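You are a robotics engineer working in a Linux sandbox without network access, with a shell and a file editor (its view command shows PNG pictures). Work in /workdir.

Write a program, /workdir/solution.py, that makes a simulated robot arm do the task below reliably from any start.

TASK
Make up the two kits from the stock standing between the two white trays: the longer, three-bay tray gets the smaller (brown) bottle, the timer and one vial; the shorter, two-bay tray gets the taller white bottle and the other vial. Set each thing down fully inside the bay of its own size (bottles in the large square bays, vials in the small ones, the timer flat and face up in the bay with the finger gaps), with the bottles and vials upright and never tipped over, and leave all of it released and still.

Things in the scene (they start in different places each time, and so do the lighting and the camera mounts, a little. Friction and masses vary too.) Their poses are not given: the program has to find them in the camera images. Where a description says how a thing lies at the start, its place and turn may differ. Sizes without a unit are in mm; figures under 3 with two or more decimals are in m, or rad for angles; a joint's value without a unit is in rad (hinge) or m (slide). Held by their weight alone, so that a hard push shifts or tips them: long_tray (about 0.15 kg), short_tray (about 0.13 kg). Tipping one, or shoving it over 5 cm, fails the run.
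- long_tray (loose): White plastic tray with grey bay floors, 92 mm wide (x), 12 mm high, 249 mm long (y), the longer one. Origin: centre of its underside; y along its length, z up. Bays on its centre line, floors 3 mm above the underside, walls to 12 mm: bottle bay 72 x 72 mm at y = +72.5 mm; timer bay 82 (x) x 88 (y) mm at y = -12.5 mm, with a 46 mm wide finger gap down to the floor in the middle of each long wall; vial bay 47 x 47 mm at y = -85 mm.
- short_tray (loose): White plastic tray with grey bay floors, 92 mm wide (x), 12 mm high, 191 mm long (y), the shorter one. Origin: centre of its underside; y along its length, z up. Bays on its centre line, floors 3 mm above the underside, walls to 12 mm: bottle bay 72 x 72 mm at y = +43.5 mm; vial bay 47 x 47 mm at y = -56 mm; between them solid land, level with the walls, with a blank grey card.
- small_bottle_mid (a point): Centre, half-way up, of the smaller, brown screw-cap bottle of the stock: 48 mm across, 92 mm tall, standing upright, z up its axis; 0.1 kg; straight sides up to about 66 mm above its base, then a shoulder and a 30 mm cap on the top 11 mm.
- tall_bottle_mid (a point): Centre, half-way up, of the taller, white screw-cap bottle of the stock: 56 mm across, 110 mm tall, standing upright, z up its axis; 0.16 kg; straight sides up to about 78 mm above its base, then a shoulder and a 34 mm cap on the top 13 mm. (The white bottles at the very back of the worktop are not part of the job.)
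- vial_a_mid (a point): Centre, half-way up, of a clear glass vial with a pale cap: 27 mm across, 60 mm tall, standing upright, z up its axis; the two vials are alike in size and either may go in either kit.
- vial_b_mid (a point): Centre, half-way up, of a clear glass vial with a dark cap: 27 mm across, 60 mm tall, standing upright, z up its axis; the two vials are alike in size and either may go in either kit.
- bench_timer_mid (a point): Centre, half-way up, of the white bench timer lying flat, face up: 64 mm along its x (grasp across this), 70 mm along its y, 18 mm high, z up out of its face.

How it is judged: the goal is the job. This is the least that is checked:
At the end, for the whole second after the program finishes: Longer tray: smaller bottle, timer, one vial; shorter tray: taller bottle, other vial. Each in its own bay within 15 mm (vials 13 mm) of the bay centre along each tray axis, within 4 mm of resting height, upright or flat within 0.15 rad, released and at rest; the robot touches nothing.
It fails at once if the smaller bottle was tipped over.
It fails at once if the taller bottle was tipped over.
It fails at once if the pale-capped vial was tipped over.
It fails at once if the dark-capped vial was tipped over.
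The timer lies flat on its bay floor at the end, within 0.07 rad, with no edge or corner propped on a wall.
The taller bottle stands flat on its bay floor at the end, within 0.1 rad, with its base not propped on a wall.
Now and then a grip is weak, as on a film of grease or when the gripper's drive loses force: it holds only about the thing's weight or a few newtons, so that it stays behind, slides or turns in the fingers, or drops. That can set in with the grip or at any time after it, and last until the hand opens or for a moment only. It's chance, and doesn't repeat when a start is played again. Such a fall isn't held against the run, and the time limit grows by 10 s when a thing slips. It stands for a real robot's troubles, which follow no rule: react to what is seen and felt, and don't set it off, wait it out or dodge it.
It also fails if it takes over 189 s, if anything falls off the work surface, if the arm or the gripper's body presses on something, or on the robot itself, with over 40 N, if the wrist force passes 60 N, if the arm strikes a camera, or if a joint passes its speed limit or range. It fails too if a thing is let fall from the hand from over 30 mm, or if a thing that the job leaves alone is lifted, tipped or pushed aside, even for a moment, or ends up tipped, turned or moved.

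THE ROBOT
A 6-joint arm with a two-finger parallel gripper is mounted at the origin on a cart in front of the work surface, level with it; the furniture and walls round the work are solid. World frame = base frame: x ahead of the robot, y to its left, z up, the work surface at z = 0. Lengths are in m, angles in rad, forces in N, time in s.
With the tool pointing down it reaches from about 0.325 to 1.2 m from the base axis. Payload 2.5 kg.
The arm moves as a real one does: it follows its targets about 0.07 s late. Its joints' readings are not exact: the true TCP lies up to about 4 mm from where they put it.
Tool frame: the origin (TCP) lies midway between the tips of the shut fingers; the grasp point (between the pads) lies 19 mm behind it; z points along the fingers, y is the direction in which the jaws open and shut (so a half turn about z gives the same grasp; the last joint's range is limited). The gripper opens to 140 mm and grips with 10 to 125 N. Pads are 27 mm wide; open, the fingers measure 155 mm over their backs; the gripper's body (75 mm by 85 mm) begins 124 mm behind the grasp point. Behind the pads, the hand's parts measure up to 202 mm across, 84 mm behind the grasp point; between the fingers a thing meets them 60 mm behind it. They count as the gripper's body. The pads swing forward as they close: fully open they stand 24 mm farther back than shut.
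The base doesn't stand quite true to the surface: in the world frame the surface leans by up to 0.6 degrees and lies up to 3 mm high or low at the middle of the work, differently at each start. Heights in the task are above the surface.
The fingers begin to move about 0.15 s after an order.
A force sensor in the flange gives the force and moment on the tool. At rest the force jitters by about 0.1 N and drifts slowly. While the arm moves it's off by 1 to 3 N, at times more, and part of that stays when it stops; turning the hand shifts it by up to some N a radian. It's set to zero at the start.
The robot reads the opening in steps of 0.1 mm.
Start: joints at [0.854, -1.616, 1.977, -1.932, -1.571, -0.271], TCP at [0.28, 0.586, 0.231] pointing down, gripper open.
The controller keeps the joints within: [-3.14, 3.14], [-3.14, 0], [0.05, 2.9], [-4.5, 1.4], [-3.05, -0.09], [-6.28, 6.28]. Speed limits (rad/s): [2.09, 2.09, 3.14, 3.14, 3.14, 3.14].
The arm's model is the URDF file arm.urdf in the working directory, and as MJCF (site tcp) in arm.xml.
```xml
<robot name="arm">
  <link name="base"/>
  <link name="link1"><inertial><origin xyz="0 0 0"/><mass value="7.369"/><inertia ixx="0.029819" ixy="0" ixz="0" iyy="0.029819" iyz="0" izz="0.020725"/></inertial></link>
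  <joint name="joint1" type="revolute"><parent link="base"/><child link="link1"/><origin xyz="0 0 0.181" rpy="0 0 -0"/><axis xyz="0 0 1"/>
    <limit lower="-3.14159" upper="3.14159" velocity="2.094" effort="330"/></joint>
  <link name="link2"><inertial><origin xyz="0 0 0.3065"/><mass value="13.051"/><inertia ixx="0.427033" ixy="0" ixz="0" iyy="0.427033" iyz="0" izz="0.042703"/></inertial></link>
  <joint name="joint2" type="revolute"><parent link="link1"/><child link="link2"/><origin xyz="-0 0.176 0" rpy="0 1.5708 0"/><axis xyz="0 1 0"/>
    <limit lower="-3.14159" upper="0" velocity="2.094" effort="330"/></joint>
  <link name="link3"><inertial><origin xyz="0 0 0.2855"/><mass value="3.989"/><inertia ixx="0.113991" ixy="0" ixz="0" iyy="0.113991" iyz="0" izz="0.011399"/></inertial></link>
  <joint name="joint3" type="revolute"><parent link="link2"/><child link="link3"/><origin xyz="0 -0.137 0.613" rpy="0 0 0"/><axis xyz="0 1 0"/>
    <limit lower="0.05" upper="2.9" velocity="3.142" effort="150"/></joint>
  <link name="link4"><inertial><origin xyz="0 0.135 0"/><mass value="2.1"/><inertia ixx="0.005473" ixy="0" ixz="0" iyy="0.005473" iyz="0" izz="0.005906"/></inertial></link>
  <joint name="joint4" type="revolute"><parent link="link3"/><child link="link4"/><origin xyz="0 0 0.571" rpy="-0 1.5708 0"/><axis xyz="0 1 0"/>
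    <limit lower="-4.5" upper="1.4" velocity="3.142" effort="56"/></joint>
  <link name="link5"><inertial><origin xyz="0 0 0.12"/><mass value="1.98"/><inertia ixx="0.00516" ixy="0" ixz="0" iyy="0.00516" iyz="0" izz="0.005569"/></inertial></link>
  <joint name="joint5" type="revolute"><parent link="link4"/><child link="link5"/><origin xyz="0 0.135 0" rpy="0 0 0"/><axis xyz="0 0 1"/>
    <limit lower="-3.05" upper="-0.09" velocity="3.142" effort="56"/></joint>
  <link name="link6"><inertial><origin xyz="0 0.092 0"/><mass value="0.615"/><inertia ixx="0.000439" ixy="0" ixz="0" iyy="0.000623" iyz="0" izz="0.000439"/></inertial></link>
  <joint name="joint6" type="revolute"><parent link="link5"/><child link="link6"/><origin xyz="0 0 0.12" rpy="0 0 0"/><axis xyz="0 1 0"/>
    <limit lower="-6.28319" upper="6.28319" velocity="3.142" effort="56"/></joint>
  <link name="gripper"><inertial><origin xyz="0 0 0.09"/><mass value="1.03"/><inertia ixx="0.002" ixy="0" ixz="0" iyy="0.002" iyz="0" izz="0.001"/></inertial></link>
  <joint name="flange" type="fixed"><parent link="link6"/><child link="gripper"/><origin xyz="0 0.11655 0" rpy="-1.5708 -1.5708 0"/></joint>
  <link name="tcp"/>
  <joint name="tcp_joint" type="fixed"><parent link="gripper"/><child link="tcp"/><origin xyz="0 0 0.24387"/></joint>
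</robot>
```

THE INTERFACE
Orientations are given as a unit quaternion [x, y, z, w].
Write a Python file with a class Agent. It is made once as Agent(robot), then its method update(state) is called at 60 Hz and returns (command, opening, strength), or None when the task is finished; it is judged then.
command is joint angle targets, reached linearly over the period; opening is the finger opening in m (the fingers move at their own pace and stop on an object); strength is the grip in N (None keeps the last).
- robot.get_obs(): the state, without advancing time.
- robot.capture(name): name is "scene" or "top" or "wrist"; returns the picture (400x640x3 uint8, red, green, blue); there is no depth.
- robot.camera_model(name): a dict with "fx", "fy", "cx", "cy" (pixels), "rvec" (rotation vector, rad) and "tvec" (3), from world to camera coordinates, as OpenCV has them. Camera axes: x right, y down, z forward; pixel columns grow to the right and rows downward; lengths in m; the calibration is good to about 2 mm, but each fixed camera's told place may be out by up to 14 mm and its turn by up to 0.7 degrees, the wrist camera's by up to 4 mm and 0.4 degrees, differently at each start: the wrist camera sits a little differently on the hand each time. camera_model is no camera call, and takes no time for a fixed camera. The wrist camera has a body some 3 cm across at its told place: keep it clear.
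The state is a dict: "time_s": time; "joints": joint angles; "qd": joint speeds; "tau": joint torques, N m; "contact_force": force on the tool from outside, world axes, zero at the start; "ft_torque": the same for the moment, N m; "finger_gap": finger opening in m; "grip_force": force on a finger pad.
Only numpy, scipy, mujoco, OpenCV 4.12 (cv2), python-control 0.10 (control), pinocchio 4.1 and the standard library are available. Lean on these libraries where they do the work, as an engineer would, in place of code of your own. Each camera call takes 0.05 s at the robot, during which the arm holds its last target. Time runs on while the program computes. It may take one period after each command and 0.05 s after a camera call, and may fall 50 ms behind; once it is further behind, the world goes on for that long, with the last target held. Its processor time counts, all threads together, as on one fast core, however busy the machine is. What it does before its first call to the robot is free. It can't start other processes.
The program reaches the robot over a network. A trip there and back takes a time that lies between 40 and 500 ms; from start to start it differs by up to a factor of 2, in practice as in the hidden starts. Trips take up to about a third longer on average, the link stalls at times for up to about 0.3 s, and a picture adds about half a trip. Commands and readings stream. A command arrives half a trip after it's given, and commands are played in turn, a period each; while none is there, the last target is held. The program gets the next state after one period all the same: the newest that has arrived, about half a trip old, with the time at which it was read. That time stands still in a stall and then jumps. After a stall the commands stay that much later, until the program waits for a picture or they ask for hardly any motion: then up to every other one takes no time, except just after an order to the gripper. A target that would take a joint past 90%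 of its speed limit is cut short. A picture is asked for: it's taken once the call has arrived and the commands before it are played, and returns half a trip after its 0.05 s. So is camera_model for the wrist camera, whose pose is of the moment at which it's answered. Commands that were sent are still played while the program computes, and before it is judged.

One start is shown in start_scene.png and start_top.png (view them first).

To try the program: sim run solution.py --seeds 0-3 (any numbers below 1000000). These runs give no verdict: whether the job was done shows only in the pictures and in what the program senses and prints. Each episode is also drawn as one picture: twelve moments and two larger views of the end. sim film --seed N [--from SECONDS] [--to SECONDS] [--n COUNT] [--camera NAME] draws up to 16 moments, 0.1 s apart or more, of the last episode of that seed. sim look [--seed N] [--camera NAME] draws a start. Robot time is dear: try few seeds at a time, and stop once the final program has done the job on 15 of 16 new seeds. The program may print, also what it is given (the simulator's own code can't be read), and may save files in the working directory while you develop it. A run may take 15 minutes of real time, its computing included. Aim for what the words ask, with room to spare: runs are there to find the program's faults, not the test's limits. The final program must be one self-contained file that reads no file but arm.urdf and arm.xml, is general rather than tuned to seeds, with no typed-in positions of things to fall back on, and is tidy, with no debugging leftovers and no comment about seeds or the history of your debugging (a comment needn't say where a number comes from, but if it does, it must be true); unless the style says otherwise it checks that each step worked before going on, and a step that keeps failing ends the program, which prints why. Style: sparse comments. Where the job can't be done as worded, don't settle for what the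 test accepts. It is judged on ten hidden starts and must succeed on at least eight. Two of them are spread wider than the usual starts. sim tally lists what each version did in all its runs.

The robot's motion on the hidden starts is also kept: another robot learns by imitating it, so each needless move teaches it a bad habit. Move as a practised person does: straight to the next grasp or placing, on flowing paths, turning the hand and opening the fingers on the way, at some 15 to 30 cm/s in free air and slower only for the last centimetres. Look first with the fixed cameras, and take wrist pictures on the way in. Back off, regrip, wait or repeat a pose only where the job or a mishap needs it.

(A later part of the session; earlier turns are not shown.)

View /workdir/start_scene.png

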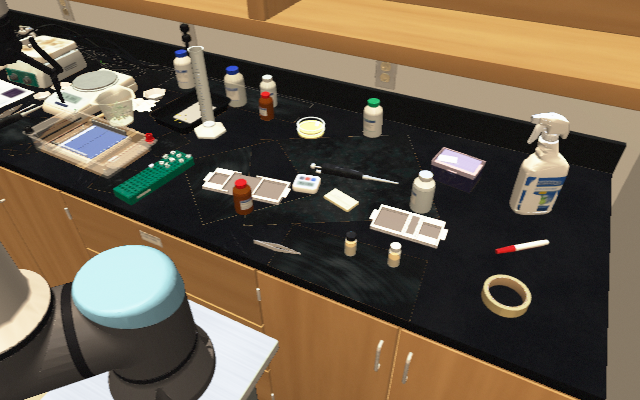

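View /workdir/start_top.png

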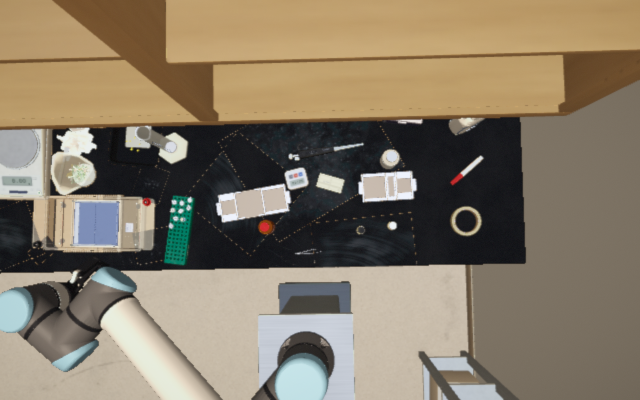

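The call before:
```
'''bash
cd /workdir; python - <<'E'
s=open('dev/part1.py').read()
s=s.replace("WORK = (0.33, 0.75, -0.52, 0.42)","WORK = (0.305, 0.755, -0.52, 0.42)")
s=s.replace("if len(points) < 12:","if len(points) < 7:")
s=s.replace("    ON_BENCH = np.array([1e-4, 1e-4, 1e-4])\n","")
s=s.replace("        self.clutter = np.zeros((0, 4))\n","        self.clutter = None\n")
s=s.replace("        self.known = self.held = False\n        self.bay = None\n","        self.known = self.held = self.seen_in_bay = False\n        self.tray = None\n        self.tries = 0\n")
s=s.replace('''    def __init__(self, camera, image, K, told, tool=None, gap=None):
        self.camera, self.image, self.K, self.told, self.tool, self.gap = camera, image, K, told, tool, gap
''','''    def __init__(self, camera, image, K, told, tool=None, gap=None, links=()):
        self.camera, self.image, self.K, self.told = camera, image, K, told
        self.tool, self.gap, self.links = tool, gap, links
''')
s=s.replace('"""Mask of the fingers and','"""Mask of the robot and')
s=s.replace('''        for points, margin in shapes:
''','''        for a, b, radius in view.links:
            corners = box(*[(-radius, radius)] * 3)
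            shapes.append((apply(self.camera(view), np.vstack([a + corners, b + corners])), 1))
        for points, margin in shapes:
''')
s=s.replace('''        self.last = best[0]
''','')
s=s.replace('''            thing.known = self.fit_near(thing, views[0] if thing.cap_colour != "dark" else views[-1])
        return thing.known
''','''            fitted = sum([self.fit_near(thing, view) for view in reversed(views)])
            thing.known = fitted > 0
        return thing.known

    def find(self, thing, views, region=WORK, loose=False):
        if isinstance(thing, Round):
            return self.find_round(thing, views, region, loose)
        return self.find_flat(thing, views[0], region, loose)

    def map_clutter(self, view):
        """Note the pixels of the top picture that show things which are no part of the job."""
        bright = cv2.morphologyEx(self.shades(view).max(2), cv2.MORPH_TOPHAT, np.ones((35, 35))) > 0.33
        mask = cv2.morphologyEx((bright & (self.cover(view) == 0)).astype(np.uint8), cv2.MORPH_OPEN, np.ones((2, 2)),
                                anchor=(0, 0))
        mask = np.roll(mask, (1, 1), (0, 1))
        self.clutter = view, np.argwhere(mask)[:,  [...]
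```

View /workdir/pics/t.png

```text
10 T30 qd0.52 q3 2.52 z0.12 cpu0.69,0.17,0.37 bro y1.1 r30 s13 | dar y1.5 r23 s13 | whi y1.5 r30 s13 | pal y1.5 r30 s13 | tim y3.0 r24 s13 X
11 T27 qd0.45 q3 2.48 z0.12 cpu0.65,0.39,0.57 bro y1.1 r30 s13 | pal y1.5 r13 s9 | tim y2.1 r19 s13 L0.03 | dar y1.6 r13 s13 | whi y1.6 r30 s13
12 T29 qd0.27 q3 2.48 z0.12 cpu0.62,0.04,0.19 bro y1.1 r17 s13 | tim y1.5 r17 s13 | pal y1.1 r12 s13 | whi y1.5 r30 s13 | dar y1.5 r30 s13
13 T29 qd0.28 q3 2.49 z0.14 cpu0.65,0.07,0.22 pal y1.1 r30 s13 | bro y1.5 r30 s13 | dar y1.5 r30 s13 | whi y1.5 r30 s13 | tim y1.8 r22 s13
14 T31 qd0.31 q3 2.53 z0.14 cpu0.63,0.13,0.33 whi y1.1 r30 s13 | dar y1.5 r17 s13 | bro y1.5 r15 s13 | tim y1.5 r14 s9 | pal y1.5 r30 s13
15 T32 qd0.30 q3 2.58 z0.14 cpu0.62,0.16,0.54 whi y1.1 r30 s13 | dar y1.5 r21 s13 | tim y1.4 r30 s13 | bro y1.4 r15 s9 | pal y1.4 r30 s13
16 T30 qd0.28 q3 2.60 z0.14 cpu0.63,0.27,0.41 tim y1.7 r30 s13 | pal y1.6 r30 s13 | bro y1.6 r30 s13 | dar y1.6 r25 s13 | whi y1.6 r30 s13
17 T30 qd0.32 q3 2.60 z0.12 cpu0.64,0.08,0.24 whi y1.1 r23 s13 | pal y1.5 r30 s13 | tim y1.1 r30 s13 | bro y1.5 r30 s13 | dar y1.5 r30 s13
18 T29 qd0.26 q3 2.57 z0.17 cpu0.60,0.37,0.59 tim y1.7 r28 s13 | pal y1.4 r28 s13 | whi y1.4 r30 s13 | dar y1.4 r14 s13 | bro y1.4 r30 s13
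19 T28 qd0.30 q3 2.52 z0.14 cpu0.62,0.05,0.25 bro y1.1 r30 s13 | dar y1.5 r27 s13 | tim y1.5 r14 s9 | pal y1.4 r25 s13 | whi y1.4 r30 s13
20 T29 qd0.31 q3 2.55 z0.12 cpu0.61,0.07,0.24 whi y1.1 r30 s13 | pal y1.5 r14 s13 | dar y1.5 r16 s13 | tim y1.9 r30 s13 | bro y1.6 r30 s13
21 T28 qd0.28 q3 2.51 z0.12 cpu0.59,0.07,0.19 dar y1.1 r18 s13 | whi y1.5 r30 s13 | pal y1.6 r13 s13 | bro y1.6 r30 s13 | tim y1.5 r21 s13
22 T29 qd0.39 q3 2.43 z0.14 cpu0.60,0.07,0.22 dar y1.1 r13 s9 | pal y1.5 r12 s9 | tim y1.7 r11 s13 | whi y1.6 r30 s13 | bro y0.0 r30 s13 L0.10
23 T30 qd0.31 q3 2.50 z0.12 cpu0.58,0.31,0.48 whi y1.1 r30 s13 | bro y1.5 r19 s13 | dar y1.5 r30 s13 | tim y1.6 r30 s13 | pal y1.5 r23 s13
24 T29 qd0.31 q3 2.52 z0.14 cpu0.59,0.07,0.21 pal y1.1 r28 s13 | dar y1.5 r30 s13 | bro y1.5 r24 s13 | tim y1.8 r24 s13 | whi y1.6 r30 s13
25 T30 qd0.45 q3 2.44 z0.16 cpu0.60,0.06,0.18 pal y1.1 r30 s13 | whi y1.5 r30 s13 | bro y1.5 r15 s13 | dar y1.5 r18 s13 | tim y3.1 r30 s13 L0.09 X
26 T31 qd0.28 q3 2.48 z0.14 cpu0.58,0.26,0.56 whi y1.1 r30 s13 | bro y1.5 r29 s13 | pal y1.5 r30 s13 | tim y1.4 r15 s9 | dar y1.6 r15 s13
27 T29 qd0.28 q3 2.50 z0.14 cpu0.59,0.06,0.22 pal y1.1 r21 s13 | dar y1.5 r30 s13 | whi y1.6 r15 s13 | tim y1.5 r21 s13 | bro y1.7 r30 s13
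28 T31 qd0.33 q3 2.55 z0.12 cpu0.57,0.23,0.69 bro y1.1 r30 s13 | whi y1.5 r30 s13 | pal y1.5 r30 s13 | tim y1.4 r30 s13 | dar y1.4 r30 s13
29 T29 qd0.32 q3 2.59 z0.12 cpu0.57,0.07,0.29 bro y1.1 r30 s13 | dar y1.5 r14 s13 | whi y1.5 r30 s13 | pal y1.5 r30 s13 | tim y1.4 r8 s13
30 T30 qd0.32 q3 2.55 z0.12 cpu0.58,0.15,0.51 bro y1.1 r30 s13 | whi y1.5 r30 s13 | dar y1.5 r14 s13 | tim y1.4 r24 s13 | pal y1.6 r30 s13
31 T30 qd0.29 q3 2.52 z0.14 cpu0.57,0.08,0.23 pal y1.1 r17 s13 | bro y1.5 r30 s13 | dar y1.5 r30 s13 | tim y1.5 r15 s13 | whi y1.6 r30 s13
32 T31 qd0.33 q3 2.55 z0.12 cpu0.59,0.39,0.65 bro y1.1 r22 s13 | whi y1.5 r30 s13 | pal y1.5 r10 s9 | tim y1.7 r30 s13 | dar y1.7 r30 s13
33 T29 qd0.27 q3 2.57 z0.14 cpu0.59,0.03,0.09 pal y1.1 r27 s13 | bro y1.5 r30 s13 | dar y1.5 r30 s13 | tim y1.1 r30 s13 | whi y1.5 r30 s13
34 T28 qd0.32 q3 2.54 z0.12 cpu0.59,0.25,0.45 pal y1.1 r24 s13 | bro y1.5 r30 s13 | tim y1.6 r16 s13 | whi y1.6 r30 s13 | dar y1.6 r30 s13
35 T30 qd0.32 q3 2.55 z0.12 cpu0.59,0.14,0.28 bro y1.1 r30 s13 | dar y1.5 r15 s9 | whi y1.5 r30 s13 | tim y1.6 r23 s13 | pal y1.5 r10 s13
36 T32 qd0.37 q3 2.56 z0.12 cpu0.59,0.26,0.46 dar y1.6 r16 s13 | bro y1.6 r30 s13 | whi y1.6 r30 s13 | tim y1.3 r10 s6 | pal y1.5 r30 s13
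37 T29 qd0.25 q3 2.56 z0.12 cpu0.60,0.18,0.38 bro y1.1 r30 s13 | pal y1.5 r29 s13 | tim y1.7 r16 s13 | whi y1.6 r12 s9 | dar y1.6 r28 s13
38 T30 qd0.33 q3 2.60 z0.12 cpu0.60,0.04,0.19 whi y1.1 r30 s13 | dar y1.5 r18 s13 | tim y1.2 r30 s13 | bro y1.6 r19 s13 | pal y1.6 r30 s13
39 T29 qd0.28 q3 2.51 z0.16 cpu0.63,0.19,0.41 dar y1.1 r27 s13 | bro y1.5 r30 s13 | pal y1.5 r23 s13 | tim y1.4 r30 s13 | whi y1.4 r30 s13
40 T28 qd0.30 q3 2.56 z0.12 cpu0.60,0.06,0.17 tim y1.5 r12 s9 | whi y1.5 r30 s13 | pal y1.5 r30 s13 | bro y1.5 r30 s13 | dar y1.5 r30 s13
41 T32 qd0.29 q3 2.56 z0.14 cpu0.60,0.15,0.50 bro y1.1 r30 s13 | tim y1.2 r30 s13 | whi y1.7 r30 s13 | pal y1.7 r30 s13 | dar y1.7 r30 s13
42 T30 qd0.32 q3 2.56 z0.12 cpu0.62,0.10,0.37 whi y1.1 r30 s13 | pal y1.5 r30 s13 | bro y1.5 r14 s13 | dar y1.5 r30 s13 | tim y1.4 r9 s6
43 T28 qd0.29 q3 2.48 z0.14 cpu0.64,0.06,0.26 whi y1.1 r30 s13 | pal y1.5 r30 s13 | tim y0.9 r30 s13 | bro y1.7 r30 s13 | dar y1.7 r14 s13
44 T31 qd0.43 q3 2.50 z0.14 cpu0.65,0.18,0.48 bro y1.1 r30 s13 | tim y1.4 r24 s13 | whi y3.1 r30 s13 L0.04 | pal y1.7 r15 s9 | dar y1.7 r30 s13
45 T32 qd0.35 q3 2.59 z0.12 cpu0.63,0.08,0.37 pal y1.6 r18 s13 | bro y1.6 r30 s13 | whi y1.6 r30 s13 | dar y1.6 r30 s13 | tim y1.4 r16 s13
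46 T30 qd0.32 q3 2.55 z0.14 cpu0.65,0.08,0.26 bro y1.1 r30 s13 | dar y1.5 r30 s13 | pal y1.5 r18 s13 | tim y1.3 r30 s13 | whi y1.7 r30 s13
47 T30 qd0.32 q3 2.57 z0.15 cpu0.66,0.18,0.39 whi y1.1 r30 s13 | dar y1.5 r30 s13 | bro y1.5 r30 s13 | pal y1.5 r27 s13 | tim y1.8 r30 s13
48 T30 qd0.32 q3 2.57 z0.14 cpu0.64,0.08,0.23 whi y1.1 r30 s13 | dar y1.5 r13 s9 | pal y1.5 r15 s13 | bro y1.5 r30 s13 | tim y1.6 r30 s13
49 T29 qd0.31 q3 2.57 z0.12 cpu0.63,0.06,0.19 dar y1.1 r18 s13 | whi y1.5 r30 s13 | bro y1.5 r30 s13 | pal y1.5 r17 s13 | tim y1.7 r8 s13
50 T30 qd0.44 q3 2.54 z0.12 cpu0.65,0.17,0.42 whi y1.1 r30 s13 | dar y1.5 r30 s13 | tim y1.7 r30 s13 | bro y1.7 r30 s13 | pal y1.7 r30 s13
51 T27 qd0.28 q3 2.53 z0.14 cpu0.62,0.07,0.21 whi y1.1 r26 s13 | dar y1.5 r24 s13 | tim y1.4 r30 s13 | pal y1.5 r30 s13 | bro y1.5 r30 s13
52 T28 qd0.31 q3 2.55 z0.12 cpu0.63,0.08,0.20 whi y1.1 r30 s13 | bro y1.5 r30 s13 | pal y1.5 r30 s13 | tim y1.3 r30 s13 | dar y1.4 r28 s13
53 T29 qd0.28 q3 2.55 z0.14 cpu0.61,0.04,0.22 dar y1.1 r8 s13 | bro y1.5 r30 s13 | pal y1.5 r30 s13 | tim y1.7 r7 s13 | whi y1.4 r30 s13
54 T31 qd0.37 q3 2.58 z0.12 cpu0.59,0.11,0.35 whi y1.1 r30 s13 | pal y1.5 r12 s13 | bro y1.5 r30 s13 | tim y1.2 r30 s13 | dar y0.0 r30 s13 L0.07
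55 T32 qd0.31 q3 2.54 z0.12 cpu0.59,0.26,0.75 bro y1.1 r30 s13 | whi y1.5 r30 s13 | dar y1.5 r30 s13 | tim y1.3 r12 s13 | pal y1.5 r30 s13
56 T29 qd0.32 q3 2.57 z0.14 cpu0.63,0.19,0.54 bro y1.1 r30 s13 | whi y1.5 r30 s13 | dar y1.5 r12 s9 | tim y2.0 r30 s13 | pal y1.6 r14 s13
57 T31 qd0.30 q3 2.50 z0.14 cpu0.61,0.17,0.48 whi y1.1 r30 s13 | dar y1.5 r26 s13 | tim y1.7 r21 s13 | bro y1.5 r30 s13 | pal y1.5 r30 s13
58 T28 qd0.32 q3 2.52 z0.12 cpu0.62,0.06,0.14 whi y1.1 r30 s13 | pal y1.5 r30 s13 | bro y1.5 r30 s13 | dar y1.5 r29 s13 | tim y1.5 r15 s9
59 T27 qd0.31 q3 2.52 z0.12 cpu0.62,0.08,0.19 bro y1.1 r30 s13 | pal y1.5 r30 s13 | whi y1.5 r30 s13 | tim y1.1 r30 s13 | dar y1.7 r28 s13 L0.01
60 T31 qd0.30 q3 2.54 z0.14 cpu0.63,0.06,0.25 bro y1.1 r30 s13 | dar y1.5 r19 s13 | tim y1.6 r22 s13 | pal y2.1 r15 s13 | whi y1.7 r30 s13
61 T30 qd0.40 q3 2.56 z0.14 cpu0.62,0.05,0.25 dar y1.1 r30 s13 | bro y1.5 r30 s13 | tim y1.3 r14 s13 | pal y2.5 r12 s13 | whi y1.5 r30 s13
62 T27 qd0.28 q3 2.50 z0.14 cpu0.62,0.03,0.12 pal y1.1 r24 s13 | whi y1.5 r30 s13 | dar y1.5 r30 s13 | tim y1.4 r12 s13 | bro y1.5 r30 s13
63 T29 qd0.30 q3 2.53 z0.12 cpu0.63,0.09,0.21 dar y1.1 r24 s13 | tim y1.5 r15 s13 | pal y1.7 r30 s13 | bro y1.7 r30 s13 | whi y1.7 r30 s13
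64 T30 qd0.26 q3 2.52 z0.14 cpu0.61,0.10,0.25 dar y1.1 r30 s13 | bro y1.5 r30 s13 | pal y1.5 r30 s13 | tim y1.7 r30 s13 | whi y1.5 r30 s13
65 T30 qd0.30 q3 2.58 z0.14 cpu0.60,0.04,0.18 bro y1.1 r30 s13 | pal y1.5 r24 s13 | tim y1.7 r21 s13 | dar y1.5 r30 s13 | whi y1.5 r30 s13
66 T30 qd0.36 q3 2.58 z0.12 cpu0.59,0.20,0.42 dar y1.1 r30 s13 | pal y1.5 r20 s13 | whi y1.5 r29 s13 | tim y1.9 r16 s13 | bro y1.6 r30 s13
67 T28 qd0.32 q3 2.57 z0.14 cpu0.59,0.04,0.10 pal y1.1 r30 s13 | bro y1.5 r30 s13 | whi y1.5 r30 s13 | tim y1.3 r16 s13 | dar y1.5 r30 s13
68 T30 qd0.34 q3 2.52 z0.14 cpu0.62,0.18,0.39 whi y1.1 r30 s13 | dar y1.5 r30 s13 | bro y1.5 r30 s13 | pal y1.5 r30 s13 | tim y1.5 r9 s9
69 T28 qd0.27 q3 2.42 z0.12 cpu0.59,0.15,0.21 dar y1.1 r24 s13 | pal y1.5 r18 s13 | whi y1.5 r30 s13 | bro y1.5 r15 s13 | tim y1.3 r25 s13
70 T30 qd0.32 q3 2.59 z0.14 cpu0.59,0.07,0.26 tim y1.8 r30 s13 | bro y1.7 r30 s13 | whi y1.7 r30 s13 | dar y1.7 r30 s13 | pal y1.7 r12 s13
71 T31 qd0.28 q3 2.44 z0.12 cpu0.58,0.09,0.28 whi y1.1 r30 s13 | pal y1.5 r30 s13 | bro y1.5 r30 s13 | dar y1.5 r8 s13 | tim y1.8 r6 s9
72 T29 qd0.30 q3 2.51 z0.14 cpu0.59,0.04,0.18 pal y1.1 r23 s13 | bro y1.5 r30 s13 | tim y1.5 r20 s13 | dar y1.8 r15 s13 | whi y1.6 r30 s13
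73 T29 qd0.31 q3 2.53 z0.12 cpu0.61,0.18,0.31 bro y1.1 r30 s13 | dar y1.5 r30 s13 | whi y1.5 r30 s13 | tim y1.2 r30 s13 | pal y1.5 r28 s13
74 T30 qd0.28 q3 2.53 z0.17 cpu0.60,0.08,0.28 whi y1.1 r30 s13 | pal y1.5 r13 s13 | bro y1.5 r30 s13 | tim y1.5 r24 s13 | dar y1.7 r30 s13
75 T30 qd0.31 q3 2.48 z0.12 cpu0.59,0.18,0.28 bro y1.1 r30 s13 | pal y1.5 r30 s13 | whi y1.5 r30 s13 | tim y1.1 r14 s13 | dar y1.6 r30 s13
76 T29 qd0.28 q3 2.54 z0.12 cpu0.61,0.19,0.29 dar y1.1 r19 s13 | whi y1.5 r29 s13 | pal y1.5 r30 s13 | bro y1.5 r30 s13 | tim y1.3 r30 s13
77 T29 qd0.27 q3 2.59 z0.12 cpu0.60,0.10,0.25 dar y1.1 r30 s13 | pal y1.5 r8 s13 | whi y1.5 r30 s13 | tim y1.0 r30 s13 | bro y1.5 r30 s13
78 T27 qd0.30 q3 2.52 z0.14 cpu0.60,0.11,0.26 whi y1.1 r22 s13 | pal y1.5 r30 s13 | dar y1.5 r18 s13 | tim y1.4 r30 s13 | bro y1.7 r30 s13
79 T27 qd0.33 q3 2.56 z0.14 cpu0.59,0.08,0.18 pal y1.1 r30 s13 | whi y1.5 r30 s13 | tim y1.9 r30 s13 | dar y1.5 r15 s13 | bro y1.5 r30 s13
80 T28 qd0.27 q3 2.51 z0.12 cpu0.59,0.10,0.27 pal y1.1 r24 s13 | whi y1.5 r30 s13 | dar y1.5 r12 s13 | bro y1.5 r30 s13 | tim y1.2 r30 s13
81 T28 qd0.25 q3 2.57 z0.12 cpu0.57,0.08,0.18 dar y1.1 r30 s13 | whi y1.5 r30 s13 | tim y1.8 r19 s13 | pal y1.6 r24 s13 | bro y1.6 r30 s13
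82 T28 qd0.38 q3 2.56 z0.12 cpu0.61,0.07,0.19 pal y1.1 r22 s13 | whi y1.6 r30 s13 | dar y1.6 r8 s13 | tim y1.4 r30 s13 | bro y1.7 r30 s13
83 T29 qd0.31 q3 2.56 z0.12 cpu0.62,0.14,0.22 dar y1.1 r19 s13 | bro y1.5 r30 s13 | tim y1.7 r19 s13 | pal y1.5 r30 s13 | whi y1.5 r30 s13
84 T33 qd0.38 q3 2.60 z0.12 cpu0.65,0.25,0.79 whi y1.1 r30 s13 | bro y1.5 r30 s13 | pal y1.5 r30 s13 | tim y1.8 r30 s13 | dar y1.7 r30 s13
85 T30 qd0.42 q3 2.53 z0.12 cpu0.64,0.03,0.11 bro y1.1 r30 s13 | whi y1.5 r20 s13 | pal y0.1 r30 s13 L0.08 | tim y1.6 r30 s13 | dar y1.6 r30 s13
86 T32 qd0.35 q3 2.57 z0.12 cpu0.63,0.19,0.45 whi y1.0 r17 s13 | bro y1.5 r30 s13 | dar y1.5 r30 s13 | tim y1.6 r11 s13 | pal y1.5 r30 s13
87 T29 qd0.33 q3 2.56 z0.12 cpu0.63,0.05,0.16 whi y1.1 r30 s13 | dar y1.5 r30 s13 | bro y1.5 r30 s13 | pal y1.5 r30 s13 | tim y1.3 r15 s9
88 T28 qd0.46 q3 2.57 z0.12 cpu0.61,0.05,0.14 whi y1.1 r30 s13 | pal y0.1 r30 s13 L0.07 | tim y1.2 r27 s13 | dar y1.6 r26 s13 | bro y1.6 r30 s13
89 T26 qd0.32 q3 2.54 z0.12 cpu0.62,0.09,0.22 whi y1.1 r30 s13 | dar y1.5 r18 s13 | tim y1.1 r30 s13 | pal y1.4 r29 s13 | bro y1.4 r27 s13
```

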